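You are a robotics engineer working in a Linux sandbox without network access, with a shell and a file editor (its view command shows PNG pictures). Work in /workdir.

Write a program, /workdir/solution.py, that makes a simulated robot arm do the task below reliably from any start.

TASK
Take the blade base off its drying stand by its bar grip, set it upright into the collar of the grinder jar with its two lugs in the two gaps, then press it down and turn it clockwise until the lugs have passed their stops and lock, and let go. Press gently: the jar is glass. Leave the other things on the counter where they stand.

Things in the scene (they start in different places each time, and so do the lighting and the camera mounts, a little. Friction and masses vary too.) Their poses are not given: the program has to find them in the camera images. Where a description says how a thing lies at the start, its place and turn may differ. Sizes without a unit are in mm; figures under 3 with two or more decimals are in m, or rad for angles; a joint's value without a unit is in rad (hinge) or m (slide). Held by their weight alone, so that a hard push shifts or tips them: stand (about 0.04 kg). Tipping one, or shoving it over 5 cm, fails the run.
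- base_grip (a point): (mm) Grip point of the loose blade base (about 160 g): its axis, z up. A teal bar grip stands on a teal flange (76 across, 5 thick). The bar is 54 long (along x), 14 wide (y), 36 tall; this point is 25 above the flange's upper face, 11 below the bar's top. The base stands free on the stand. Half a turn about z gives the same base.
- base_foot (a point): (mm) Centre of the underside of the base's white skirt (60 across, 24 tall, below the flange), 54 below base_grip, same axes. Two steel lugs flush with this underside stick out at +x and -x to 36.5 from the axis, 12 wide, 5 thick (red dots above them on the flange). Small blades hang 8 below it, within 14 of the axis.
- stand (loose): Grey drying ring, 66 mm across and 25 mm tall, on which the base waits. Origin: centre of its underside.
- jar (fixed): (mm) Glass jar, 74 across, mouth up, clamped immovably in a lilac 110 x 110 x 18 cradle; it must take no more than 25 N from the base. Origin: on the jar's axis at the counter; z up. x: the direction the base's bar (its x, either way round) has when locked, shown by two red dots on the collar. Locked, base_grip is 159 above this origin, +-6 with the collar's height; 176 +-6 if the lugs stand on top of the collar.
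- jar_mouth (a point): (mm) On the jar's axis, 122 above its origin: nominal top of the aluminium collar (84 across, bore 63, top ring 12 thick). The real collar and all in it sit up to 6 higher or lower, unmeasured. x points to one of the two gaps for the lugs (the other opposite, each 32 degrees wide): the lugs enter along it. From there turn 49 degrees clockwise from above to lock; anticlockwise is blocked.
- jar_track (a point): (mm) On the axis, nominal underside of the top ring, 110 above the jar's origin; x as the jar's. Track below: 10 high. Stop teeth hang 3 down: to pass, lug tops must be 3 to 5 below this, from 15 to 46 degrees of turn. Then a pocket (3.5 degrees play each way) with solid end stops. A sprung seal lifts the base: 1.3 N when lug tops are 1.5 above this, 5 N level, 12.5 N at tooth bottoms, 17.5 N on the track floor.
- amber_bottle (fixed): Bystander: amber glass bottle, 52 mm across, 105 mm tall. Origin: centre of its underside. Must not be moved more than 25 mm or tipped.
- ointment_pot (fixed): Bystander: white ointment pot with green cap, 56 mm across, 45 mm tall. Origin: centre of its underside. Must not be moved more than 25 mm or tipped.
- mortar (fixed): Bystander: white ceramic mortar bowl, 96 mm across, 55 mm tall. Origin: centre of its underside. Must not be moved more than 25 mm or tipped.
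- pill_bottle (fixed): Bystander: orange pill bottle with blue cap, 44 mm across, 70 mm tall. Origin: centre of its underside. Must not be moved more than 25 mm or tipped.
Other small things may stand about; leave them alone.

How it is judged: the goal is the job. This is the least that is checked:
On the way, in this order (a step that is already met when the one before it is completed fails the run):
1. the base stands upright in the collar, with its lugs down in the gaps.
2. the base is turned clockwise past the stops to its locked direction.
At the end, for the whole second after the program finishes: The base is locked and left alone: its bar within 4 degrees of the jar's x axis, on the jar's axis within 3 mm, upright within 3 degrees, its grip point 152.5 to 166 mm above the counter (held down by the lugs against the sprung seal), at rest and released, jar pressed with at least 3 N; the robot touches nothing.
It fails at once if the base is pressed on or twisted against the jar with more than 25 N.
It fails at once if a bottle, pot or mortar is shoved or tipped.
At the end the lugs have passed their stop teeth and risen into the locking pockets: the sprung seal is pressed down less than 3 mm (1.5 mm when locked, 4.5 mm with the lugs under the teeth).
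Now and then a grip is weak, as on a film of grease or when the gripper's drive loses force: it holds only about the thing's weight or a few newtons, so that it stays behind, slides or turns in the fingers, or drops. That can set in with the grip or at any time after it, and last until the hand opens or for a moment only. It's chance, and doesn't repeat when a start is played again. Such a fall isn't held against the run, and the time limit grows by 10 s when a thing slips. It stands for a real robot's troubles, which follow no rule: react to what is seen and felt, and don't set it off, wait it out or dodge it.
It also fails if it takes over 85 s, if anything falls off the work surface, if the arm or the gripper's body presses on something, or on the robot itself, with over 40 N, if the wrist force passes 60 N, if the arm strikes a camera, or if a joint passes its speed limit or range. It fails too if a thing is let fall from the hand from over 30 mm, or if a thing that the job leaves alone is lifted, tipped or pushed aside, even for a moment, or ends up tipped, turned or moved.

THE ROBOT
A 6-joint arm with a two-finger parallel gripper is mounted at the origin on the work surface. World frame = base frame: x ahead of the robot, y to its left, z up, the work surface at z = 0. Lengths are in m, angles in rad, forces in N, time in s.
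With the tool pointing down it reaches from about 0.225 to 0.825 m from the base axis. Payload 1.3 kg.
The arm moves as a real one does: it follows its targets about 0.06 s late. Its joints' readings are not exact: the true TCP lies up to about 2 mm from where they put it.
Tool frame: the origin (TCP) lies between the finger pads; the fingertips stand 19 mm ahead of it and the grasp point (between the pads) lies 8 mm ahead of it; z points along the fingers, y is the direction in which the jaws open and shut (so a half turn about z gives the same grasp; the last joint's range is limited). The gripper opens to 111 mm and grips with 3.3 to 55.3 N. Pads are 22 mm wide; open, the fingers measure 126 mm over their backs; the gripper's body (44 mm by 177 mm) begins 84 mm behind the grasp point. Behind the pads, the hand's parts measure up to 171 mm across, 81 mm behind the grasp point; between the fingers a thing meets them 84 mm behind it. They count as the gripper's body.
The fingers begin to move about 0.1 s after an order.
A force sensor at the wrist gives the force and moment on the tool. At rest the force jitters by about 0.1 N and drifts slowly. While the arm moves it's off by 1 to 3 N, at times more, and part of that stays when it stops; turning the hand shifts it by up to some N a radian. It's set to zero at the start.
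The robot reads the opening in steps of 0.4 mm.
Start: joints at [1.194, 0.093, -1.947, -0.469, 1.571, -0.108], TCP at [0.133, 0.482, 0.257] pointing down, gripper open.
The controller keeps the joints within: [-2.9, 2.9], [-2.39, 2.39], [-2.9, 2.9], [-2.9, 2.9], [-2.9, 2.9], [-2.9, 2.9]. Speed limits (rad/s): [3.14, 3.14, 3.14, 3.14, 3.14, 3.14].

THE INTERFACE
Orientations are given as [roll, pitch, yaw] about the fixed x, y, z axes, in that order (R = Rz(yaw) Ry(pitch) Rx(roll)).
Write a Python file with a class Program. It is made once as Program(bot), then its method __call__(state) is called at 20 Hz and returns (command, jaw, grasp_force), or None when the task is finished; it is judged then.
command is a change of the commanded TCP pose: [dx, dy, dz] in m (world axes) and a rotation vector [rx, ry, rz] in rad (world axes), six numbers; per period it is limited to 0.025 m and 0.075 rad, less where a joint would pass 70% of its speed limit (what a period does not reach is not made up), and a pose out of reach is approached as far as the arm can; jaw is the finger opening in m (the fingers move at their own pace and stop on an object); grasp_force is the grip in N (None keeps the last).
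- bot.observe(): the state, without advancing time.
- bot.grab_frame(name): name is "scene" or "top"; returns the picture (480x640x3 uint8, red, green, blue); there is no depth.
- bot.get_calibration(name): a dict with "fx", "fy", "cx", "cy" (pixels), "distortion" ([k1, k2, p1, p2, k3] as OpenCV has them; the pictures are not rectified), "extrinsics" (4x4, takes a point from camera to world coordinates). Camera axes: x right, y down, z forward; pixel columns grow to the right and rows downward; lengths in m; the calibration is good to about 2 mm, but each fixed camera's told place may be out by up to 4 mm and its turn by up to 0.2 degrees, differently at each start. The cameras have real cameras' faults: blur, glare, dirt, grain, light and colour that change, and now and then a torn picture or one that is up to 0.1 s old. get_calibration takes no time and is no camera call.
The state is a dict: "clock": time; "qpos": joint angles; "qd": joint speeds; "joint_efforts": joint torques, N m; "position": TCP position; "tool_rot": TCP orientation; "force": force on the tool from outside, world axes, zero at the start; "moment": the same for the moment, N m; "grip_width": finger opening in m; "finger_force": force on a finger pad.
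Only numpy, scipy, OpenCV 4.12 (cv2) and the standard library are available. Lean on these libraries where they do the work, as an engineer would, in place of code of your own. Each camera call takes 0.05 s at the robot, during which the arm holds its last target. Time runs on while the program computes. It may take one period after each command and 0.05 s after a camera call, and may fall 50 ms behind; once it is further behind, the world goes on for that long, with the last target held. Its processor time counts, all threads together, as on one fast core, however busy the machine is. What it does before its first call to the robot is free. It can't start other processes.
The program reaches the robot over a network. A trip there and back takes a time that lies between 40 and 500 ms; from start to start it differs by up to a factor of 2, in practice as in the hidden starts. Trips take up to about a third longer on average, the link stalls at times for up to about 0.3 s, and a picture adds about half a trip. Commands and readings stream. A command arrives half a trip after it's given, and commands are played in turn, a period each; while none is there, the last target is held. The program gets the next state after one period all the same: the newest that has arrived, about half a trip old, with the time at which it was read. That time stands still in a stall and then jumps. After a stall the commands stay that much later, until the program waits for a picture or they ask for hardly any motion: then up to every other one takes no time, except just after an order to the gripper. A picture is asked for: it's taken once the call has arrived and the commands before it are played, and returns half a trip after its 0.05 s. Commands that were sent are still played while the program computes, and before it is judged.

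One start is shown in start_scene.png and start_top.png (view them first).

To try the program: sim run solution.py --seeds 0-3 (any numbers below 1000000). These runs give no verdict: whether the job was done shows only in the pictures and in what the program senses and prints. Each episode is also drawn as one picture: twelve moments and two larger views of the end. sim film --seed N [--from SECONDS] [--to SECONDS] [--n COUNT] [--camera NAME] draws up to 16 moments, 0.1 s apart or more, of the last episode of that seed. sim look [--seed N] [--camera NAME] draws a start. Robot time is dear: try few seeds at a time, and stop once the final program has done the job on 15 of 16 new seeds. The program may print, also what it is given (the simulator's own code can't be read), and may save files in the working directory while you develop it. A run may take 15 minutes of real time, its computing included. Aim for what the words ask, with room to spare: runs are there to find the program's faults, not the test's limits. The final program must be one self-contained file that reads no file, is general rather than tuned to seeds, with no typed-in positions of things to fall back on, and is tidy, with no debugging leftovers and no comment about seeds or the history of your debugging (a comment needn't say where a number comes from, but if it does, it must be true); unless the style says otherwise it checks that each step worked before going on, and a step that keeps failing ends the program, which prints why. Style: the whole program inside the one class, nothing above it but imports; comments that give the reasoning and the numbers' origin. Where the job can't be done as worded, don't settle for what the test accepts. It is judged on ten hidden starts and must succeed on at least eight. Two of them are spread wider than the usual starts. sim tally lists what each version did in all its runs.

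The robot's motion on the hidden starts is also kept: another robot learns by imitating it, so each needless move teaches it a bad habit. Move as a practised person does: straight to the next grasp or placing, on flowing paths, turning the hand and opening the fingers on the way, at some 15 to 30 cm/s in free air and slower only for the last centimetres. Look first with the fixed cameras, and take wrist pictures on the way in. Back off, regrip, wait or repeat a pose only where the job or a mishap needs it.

View /workdir/start_scene.png

View /workdir/start_top.png

```bash
cd /workdir; ls -la; sim --help; sim tally; nproc; python3 -c "import matplotlib; print('mpl')"
```

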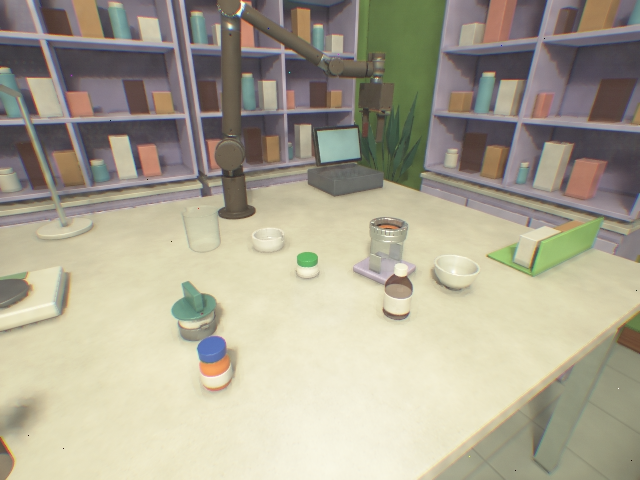

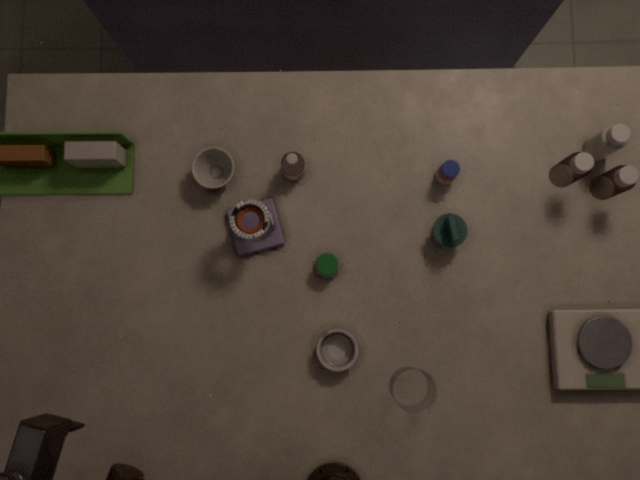

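```text
total 728
drwxr-xr-x  3 agent agent   4096 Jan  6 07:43 .
drwxr-xr-x 23 root  root    4096 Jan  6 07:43 ..
drwxr-xr-x  2 agent agent   4096 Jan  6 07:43 pics
-rw-r--r--  1 agent agent 367464 Jan  1  1970 start_scene.png
-rw-r--r--  1 agent agent 363166 Jan  1  1970 start_top.png
usage: sim [-h] {run,look,film,tally} ...

positional arguments:
  {run,look,film,tally}

options:
  -h, --help            show this help message and exit
no runs yet
4
Traceback (most recent call last):
  File "<string>", line 1, in <module>
    import matplotlib; print('mpl')
    ^^^^^^^^^^^^^^^^^
ModuleNotFoundError: No module named 'matplotlib'
```

```bash
cd /workdir; sim run --help; sim look --help; sim film --help; ls pics; python3 -c "
import cv2
a=cv2.imread('start_top.png');b=cv2.imread('start_scene.png')
import numpy as np
def c(im,x,y,r=40,g=1): return cv2.convertScaleAbs(cv2.resize(im[y-r:y+r,x-r:x+r],(640,640),interpolation=cv2.INTER_CUBIC),alpha=g)
cv2.imwrite('z.png',np.vstack([np.hstack([c(a,252,222,g=2),c(a,449,232,g=2)]),np.hstack([c(b,387,248),c(b,196,310)])]))
"
```

View /workdir/z.png

```text
usage: sim run [-h] [--seeds SEEDS] [--film] program

positional arguments:
  program

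options:
  -h, --help     show this help message and exit
  --seeds SEEDS
  --film
usage: sim look [-h] [--seed SEED] [--camera CAMERA]

options:
  -h, --help       show this help message and exit
  --seed SEED
  --camera CAMERA
usage: sim film [-h] [--seed SEED] [--from START] [--to STOP] [--n N]
                [--camera CAMERA]

options:
  -h, --help       show this help message and exit
  --seed SEED
  --from START
  --to STOP
  --n N
  --camera CAMERA
```

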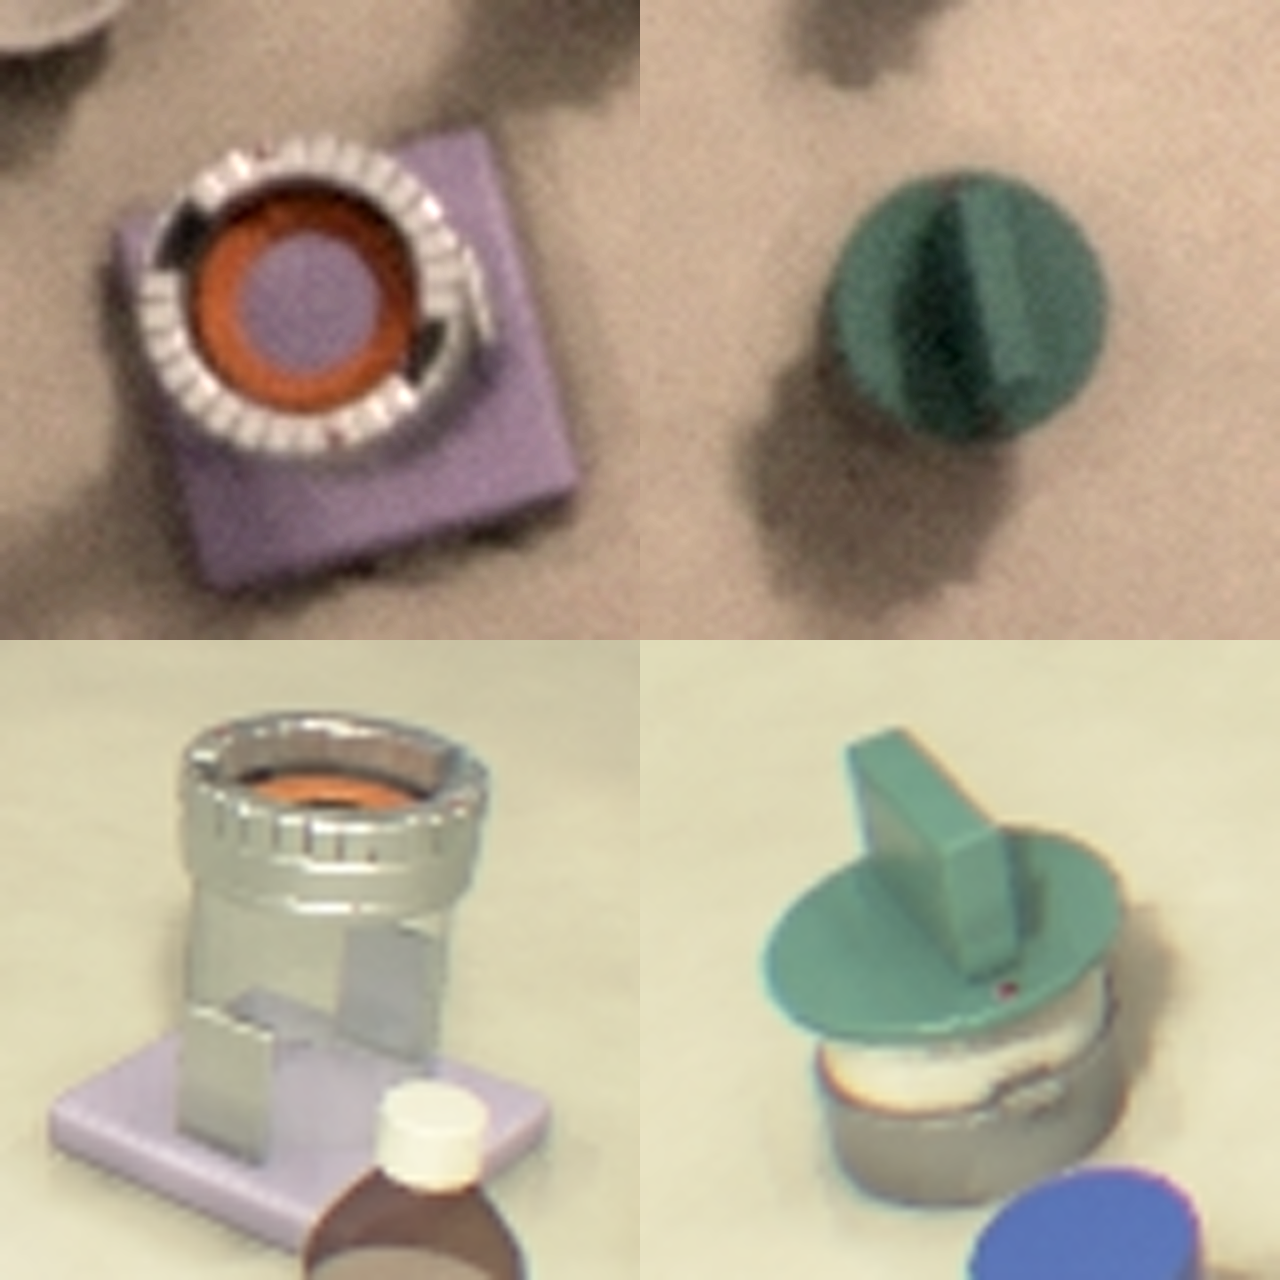

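```bash
cd /workdir; time sim look --seed 1; sim look --seed 1 --camera top; ls -la pics . 
mkdir -p data
cat > probe.py <<'E'
import numpy as np, pickle, time, os
class Program:
    def __init__(s,bot):
        s.bot=bot
        d={'state':bot.observe()}
        for n in('scene','top'):
            d['cal_'+n]=bot.get_calibration(n)
            print(n,d['cal_'+n])
        for k in range(2):
          for n in('scene','top'):
            d.setdefault(n,[]).append(bot.grab_frame(n)); print(bot.observe()['clock'])
        print(d['state'])
        k=len(os.listdir('data'))
        pickle.dump(d,open('data/d%03d_%d.pkl'%(k,os.getpid()),'wb'))
    def __call__(s,st):
        return None
E
time sim run probe.py --seeds 0-1; ls data
```

```text
picture: /workdir/pics/look_1.png
picture: /workdir/pics/look_2.png
.:
total 1680
drwxr-xr-x  3 agent agent   4096 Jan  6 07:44 .
drwxr-xr-x 23 root  root    4096 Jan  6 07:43 ..
drwxr-xr-x  2 agent agent   4096 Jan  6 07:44 pics
-rw-r--r--  1 agent agent 367464 Jan  1  1970 start_scene.png
-rw-r--r--  1 agent agent 363166 Jan  1  1970 start_top.png
-rw-r--r--  1 agent agent 974281 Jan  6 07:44 z.png

pics:
total 688
drwxr-xr-x 2 agent agent   4096 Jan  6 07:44 .
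drwxr-xr-x 3 agent agent   4096 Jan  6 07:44 ..
-rw-r--r-- 1 agent agent 337472 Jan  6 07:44 look_1.png
-rw-r--r-- 1 agent agent 356198 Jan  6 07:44 look_2.png
seed 0: ran (2.57 s)
  peaks (forces smoothed over 0.04 s; joint_speed as a share of its limit): {'wrist_N': 1.88, 'joint_speed': 0.02}
  printed:
    scene {'fx': 329.51111111111106, 'fy': 329.51111111111106, 'cx': 319.5, 'cy': 239.5, 'distortion': array([-0.0091,  0.0116,  0.    ,  0.    ,  0.    ]), 'extrinsics': array([[ 0.52990678,  0.41240465, -0.74102713,  1.06826191],
           [ 0.84804955, -0.25430785,  0.46490803, -0.31865686],
           [ 0.00328122, -0.87478564, -0.48449903,  0.42952864],
           [ 0.        ,  0.        ,  0.        ,  1.        ]])}
    top {'fx': 612.4, 'fy': 612.4, 'cx': 319.5, 'cy': 236.96666666666667, 'distortion': array([0.0297, 0.    , 0.    , 0.    , 0.    ]), 'extrinsics': array([[-0.00588799, -0.98643758,  0.1640312 ,  0.34624163],
           [-0.99998152,  0.00555985, -0.00245951, -0.00211784],
           [ 0.00151416, -0.16404265, -0.98645209,  1.36446929],
           [ 0.        ,  0.        ,  0.        ,  1.        ]])}
    0.2167
    0.5583
    0.8583
    1.1833
    {'clock': 0.0, 'qpos': array([ 1.19372831,  0.10392783, -1.95384025, -0.45963313,  1.57320727,
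           -0.10760602]), 'qd': array([ 0.00446168, -0.03952477,  0.04993812, -0.06309515, -0.00635046,
           -0.0005973 ]), 'joint_efforts': array([ 2.72304095e-02, -1.05337358e+01,  8.07891258e+00, -1.85706291e+00,
           -6.69353790e-03,  1.33287154e-02]), 'position': array([0.1312202 , 0.47853751, 0.24747808]), 'tool_rot': array([-3.13625883,  0.02692153,  1.30137317]), 'force': array([0., 0., 0.]), 'moment': array([-8.17357953e-05, -1.15004875e-03,  6.95676450e-04]), 'finger_force': 0.0, 'grip_width': 0.111168}
seed 1: ran (2.46 s)
  peaks (forces smoothed over 0.04 s; joint_speed as a share of its limit): {'wrist_N': 1.88, 'joint_speed': 0.02}
  printed:
    scene {'fx': 329.51111111111106, 'fy': 329.51111111111106, 'cx': 319.5, 'cy': 239.5, 'distortion': array([-0.0091,  0.0116,  0.    ,  0.    ,  0.    ]), 'extrinsics': array([[ 0.56050202,  0.36381644, -0.74395906,  1.07059857],
           [ 0.82812891, -0.23936717,  0.50685883, -0.34291129],
           [ 0.0063242 , -0.9001894 , -0.4354527 ,  0.39462805],
           [ 0.        ,  0.        ,  0.        ,  1.        ]])}
    top {'fx': 612.4, 'fy': 612.4, 'cx': 319.5, 'cy': 236.96666666666667, 'distortion': array([0.0297, 0.    , 0.    , 0.    , 0.    ]), 'extrinsics': array([[-2.03098191e-02, -9.85178142e-01,  1.70327742e-01,
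             3.30320291e-01],
           [-9.99791245e-01,  2.03930390e-02, -1.26111597e-03,
             7.38106187e-03],
           [-2.23107639e-03, -1.70317798e-01, -9.85386660e-01,
             1.38776902e+00],
           [ 0.00000000e+00,  0.00000000e+00,  0.00000000e+00,
             1.00000000e+00]])}
    0.2
    0.5083
    0.7833
    1.0833
    {'clock': 0.0, 'qpos': array([ 1.1937297 ,  0.10392911, -1.95384219, -0.45963452,  1.57320766,
           -0.10760232]), 'qd': array([ 0.00349451, -0.03884298,  0.05014441, -0.06257127, -0.00365913,
            0.00062304]), 'joint_efforts': array([  0.03445182, -10.57740362,   8.09539435,  -1.85211748,
             0.03010517,   0.0310192 ]), 'position': array([0.13121932, 0.47853737, 0.24747679]), 'tool_rot': array([-3.13625834,  0.02692333,  1.30137087]), 'force': array([0., 0., 0.]), 'moment': array([0.01332972, 0.00888597, 0.00502278]), 'finger_force': 0.0, 'grip_width': 0.111168}
2 run
d000_1014.pkl
d001_1013.pkl

real	0m2.798s
user	0m0.024s
sys	0m0.012s

real	0m5.357s
user	0m0.028s
sys	0m0.004s
```

```bash
cd /workdir; mkdir -p looks; for s in $(seq 0 23); do for c in top scene; do p=$(sim look --seed $s --camera $c | awk '{print $2}'); mv $p looks/${c}_$s.png; done; done
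python3 -c "
import cv2,numpy as np
for c in('top','scene'):
  ims=[cv2.imread(f'looks/{c}_{s}.png') for s in range(12)]
  print(ims[0].shape)
  cv2.imwrite(f'm_{c}.png',np.vstack([np.hstack(ims[i*3:i*3+3]) for i in range(4)]))
"
```

View /workdir/m_top.png

View /workdir/m_scene.png

```text
(480, 640, 3)
(480, 640, 3)
```

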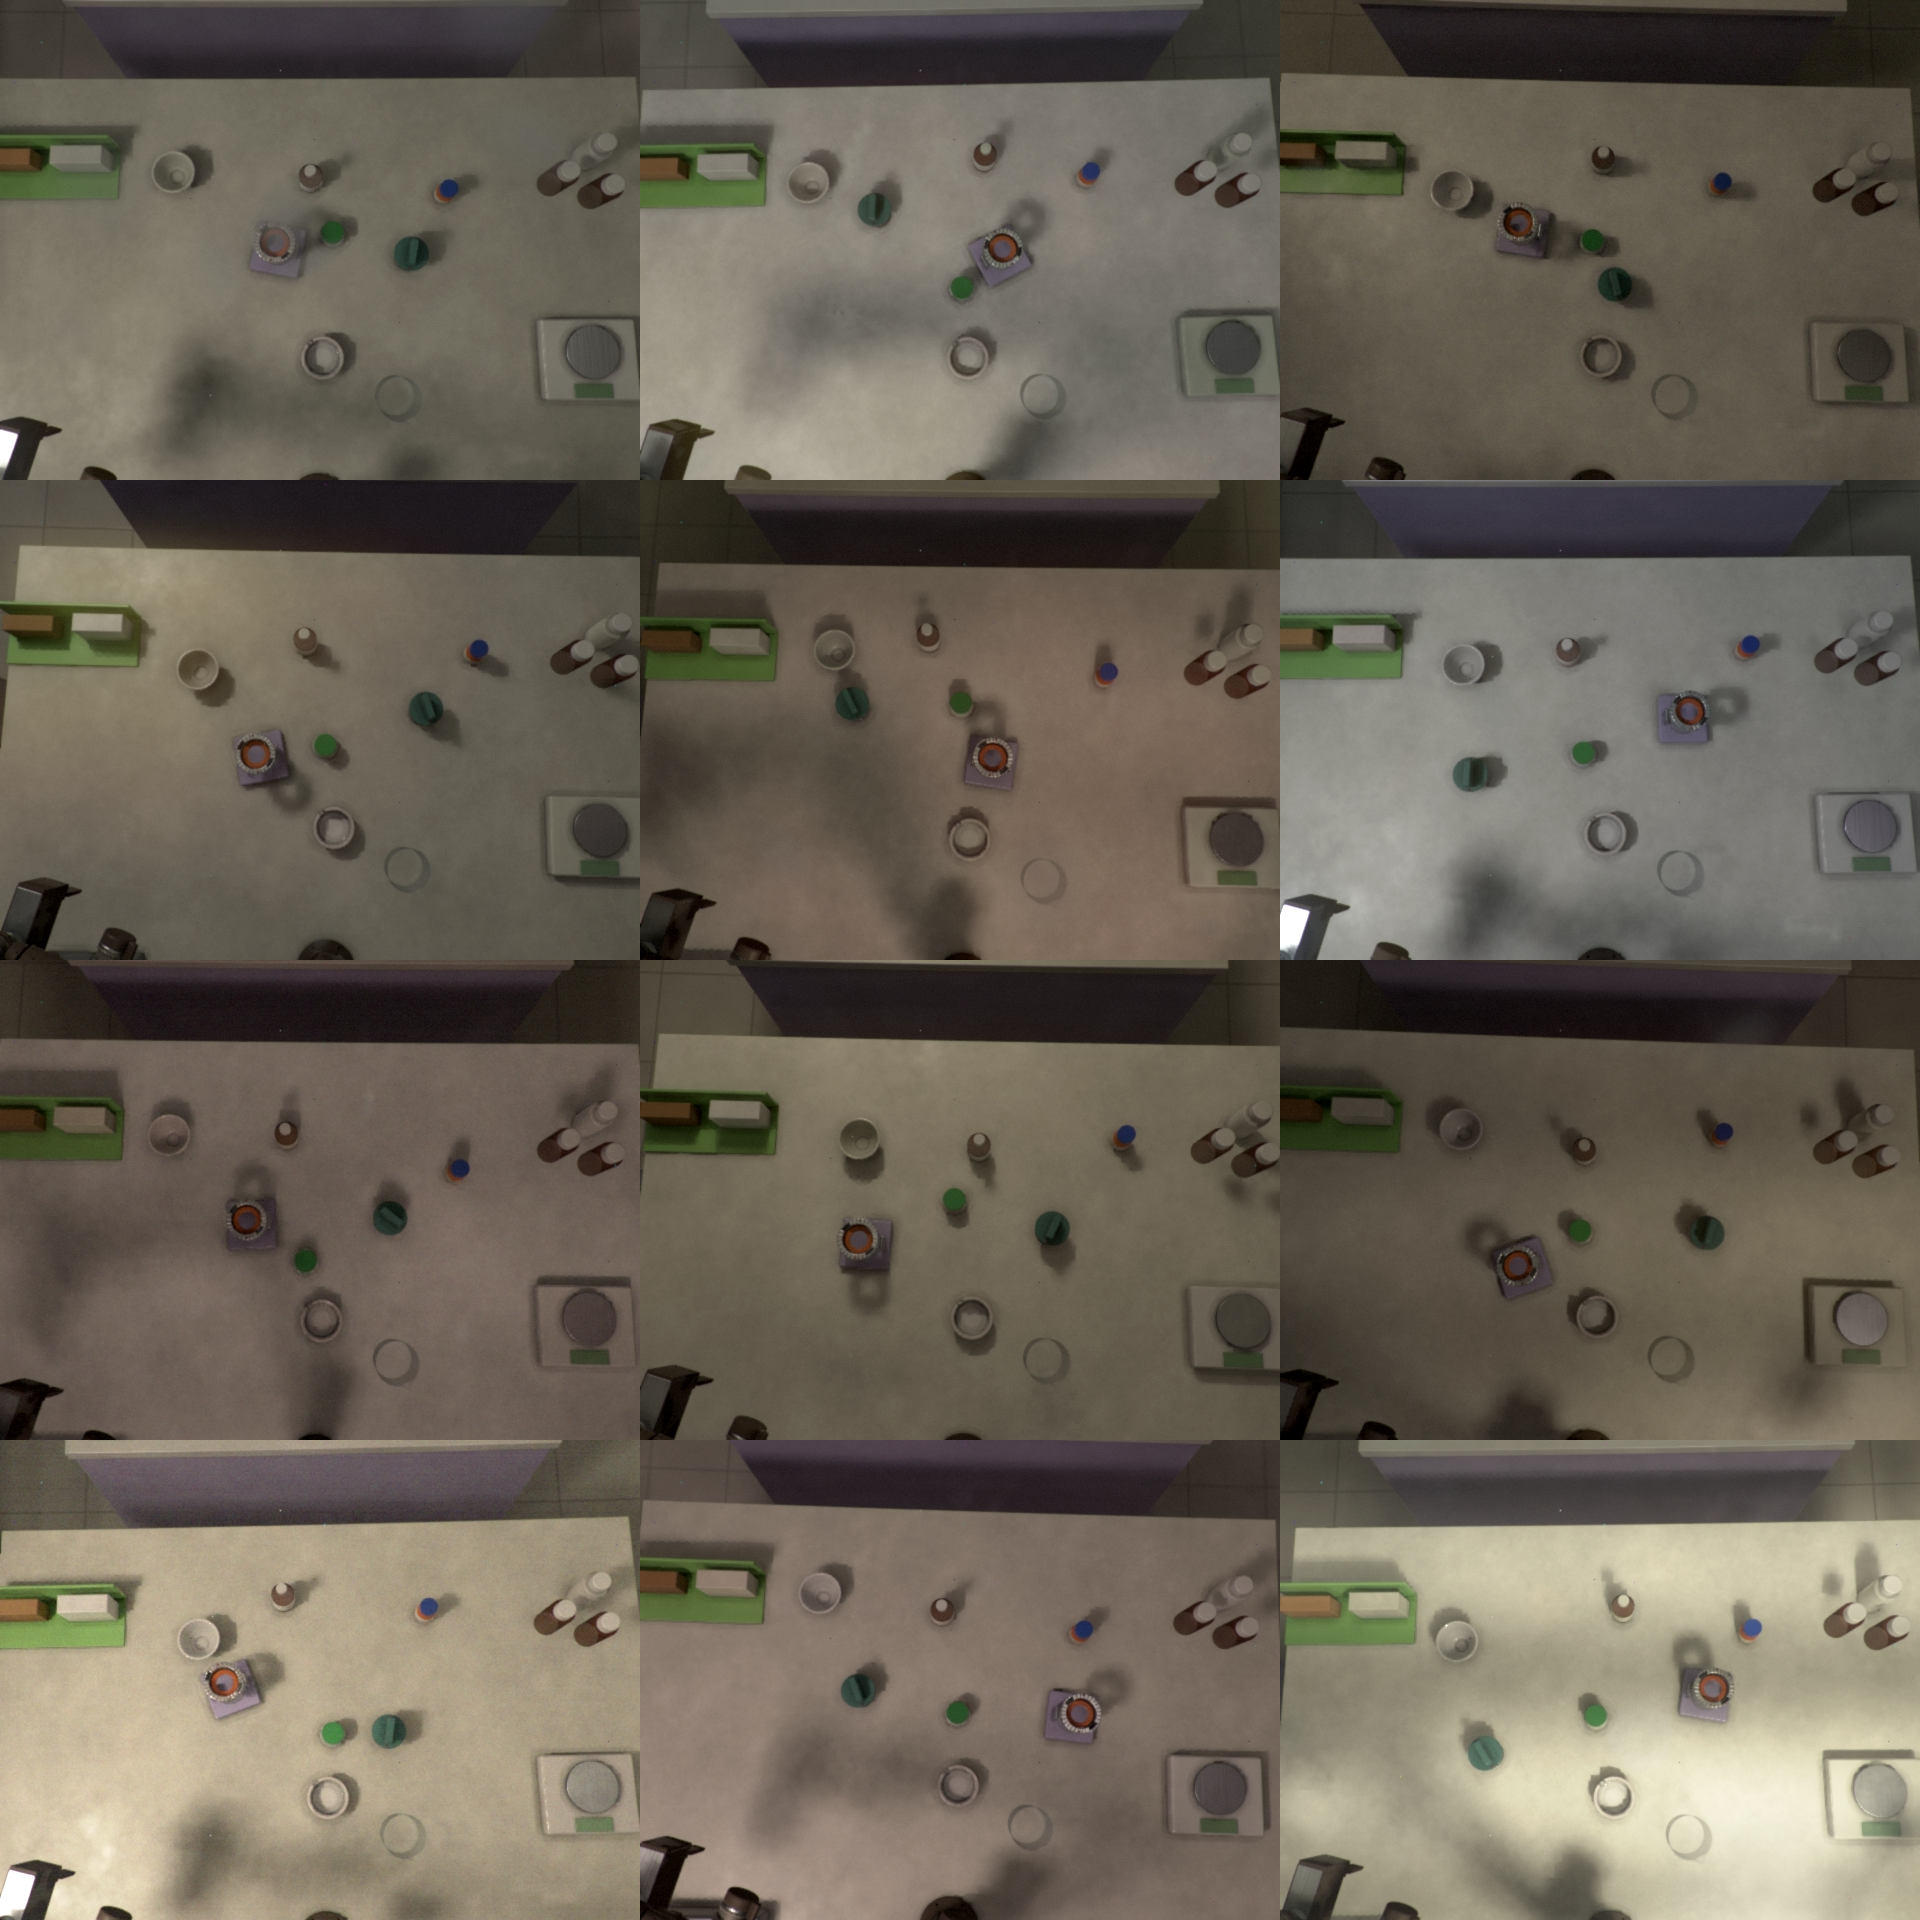

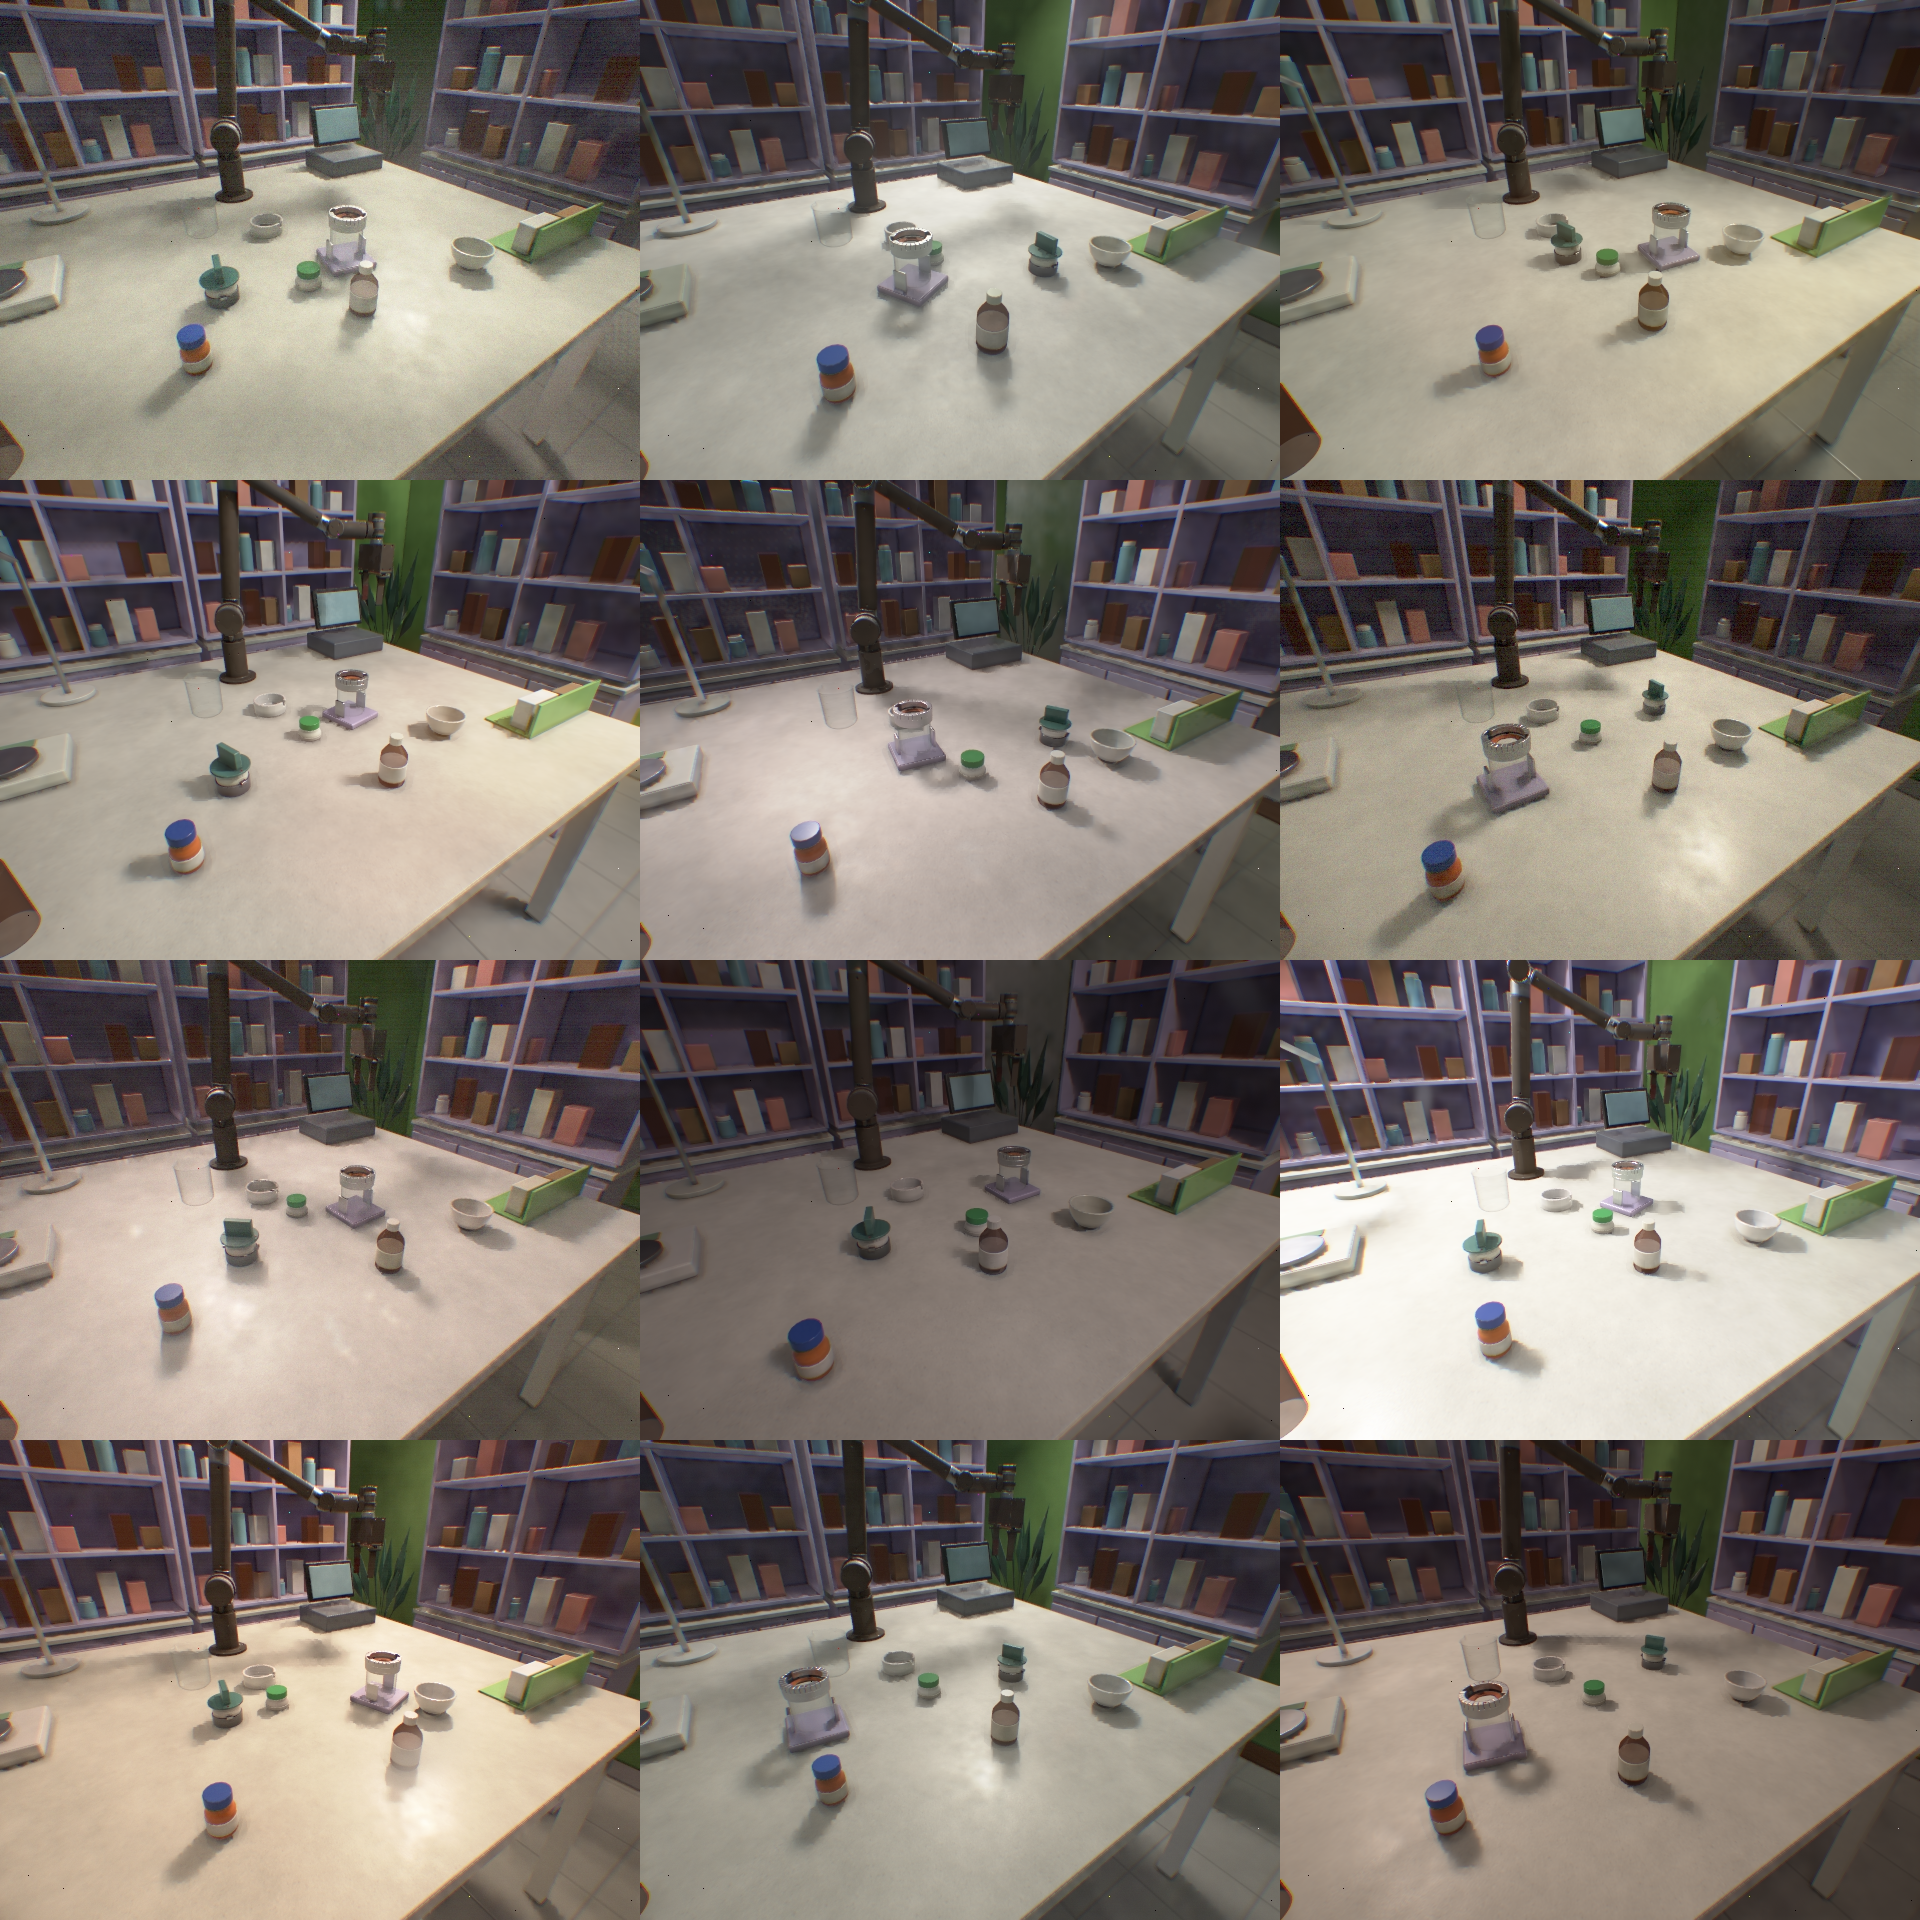

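```bash
cd /workdir; rm data/*; cat > probe.py <<'E'
import numpy as np, pickle, os
class Program:
    def __init__(s,bot):
        d={n:bot.get_calibration(n) for n in('scene','top')}
        f='data/c%d.pkl'%np.random.default_rng().integers(1e9)
        pickle.dump(d,open(f,'wb')); print('FILE',f)
    def __call__(s,st):
        return None
E
sim run probe.py --seeds 0-15 > o.txt; grep -E "^seed|FILE" o.txt | paste - - | while read a s b c d e f; do mv $f data/cal_${s%:}.pkl; done; ls data; head -5 o.txt
cat > rect.py <<'E'
import cv2,numpy as np,pickle
def load(s):
    return pickle.load(open(f'data/cal_{s}.pkl','rb')),{c:cv2.imread(f'looks/{c}_{s}.png')[...,::-1].copy() for c in('top','scene')}
E
python3 -c "
from rect import *
for s in range(16):
  c,i=load(s); print(s,c['top']['extrinsics'][:3,3].round(3),c['scene']['extrinsics'][:3,3].round(3),c['top']['fx'],c['scene']['distortion'])
"
```

```text
cal_0.pkl
cal_1.pkl
cal_10.pkl
cal_11.pkl
cal_12.pkl
cal_13.pkl
cal_14.pkl
cal_15.pkl
cal_2.pkl
cal_3.pkl
cal_4.pkl
cal_5.pkl
cal_6.pkl
cal_7.pkl
cal_8.pkl
cal_9.pkl
seed 0: ran (1.3 s)
  peaks (forces smoothed over 0.04 s; joint_speed as a share of its limit): {'wrist_N': 1.88, 'joint_speed': 0.02}
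  printed:
    FILE data/c951151689.pkl
seed 1: ran (1.3 s)
0 [ 0.346 -0.002  1.364] [ 1.068 -0.319  0.43 ] 612.4 [-0.0091  0.0116  0.      0.      0.    ]
1 [0.33  0.007 1.388] [ 1.071 -0.343  0.395] 612.4 [-0.0091  0.0116  0.      0.      0.    ]
2 [0.34  0.025 1.392] [ 1.088 -0.313  0.416] 612.4 [-0.0091  0.0116  0.      0.      0.    ]
3 [0.354 0.009 1.392] [ 1.087 -0.33   0.418] 612.4 [-0.0091  0.0116  0.      0.      0.    ]
4 [ 0.332 -0.005  1.39 ] [ 1.084 -0.304  0.417] 612.4 [-0.0091  0.0116  0.      0.      0.    ]
5 [0.341 0.019 1.378] [ 1.074 -0.333  0.418] 612.4 [-0.0091  0.0116  0.      0.      0.    ]
6 [ 0.369 -0.007  1.379] [ 1.07  -0.328  0.423] 612.4 [-0.0091  0.0116  0.      0.      0.    ]
7 [ 0.33 -0.    1.37] [ 1.061 -0.336  0.393] 612.4 [-0.0091  0.0116  0.      0.      0.    ]
8 [0.361 0.017 1.382] [ 1.099 -0.321  0.392] 612.4 [-0.0091  0.0116  0.      0.      0.    ]
9 [0.339 0.007 1.391] [ 1.077 -0.313  0.403] 612.4 [-0.0091  0.0116  0.      0.      0.    ]
10 [0.367 0.002 1.396] [ 1.072 -0.315  0.414] 612.4 [-0.0091  0.0116  0.      0.      0.    ]
11 [0.338 0.    1.397] [ 1.063 -0.303  0.416] 612.4 [-0.0091  0.0116  0.      0.      0.    ]
12 [0.35  0.017 1.379] [ 1.075 -0.315  0.428] 612.4 [-0.0091  0.0116  0.      0.      0.    ]
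13 [0.365 0.004 1.392] [ 1.094 -0.321  0.419] 612.4 [-0.0091  0.0116  0.      0.      0.    ]
14 [0.362 0.006 1.384] [ 1.088 -0.331  0.41 ] 612.4 [-0.0091  0.0116  0.      0.      0.    ]
15 [0.336 0.013 1.391] [ 1.071 -0.344  0.403] 612.4 [-0.0091  0.0116  0.      0.      0.    ]
```

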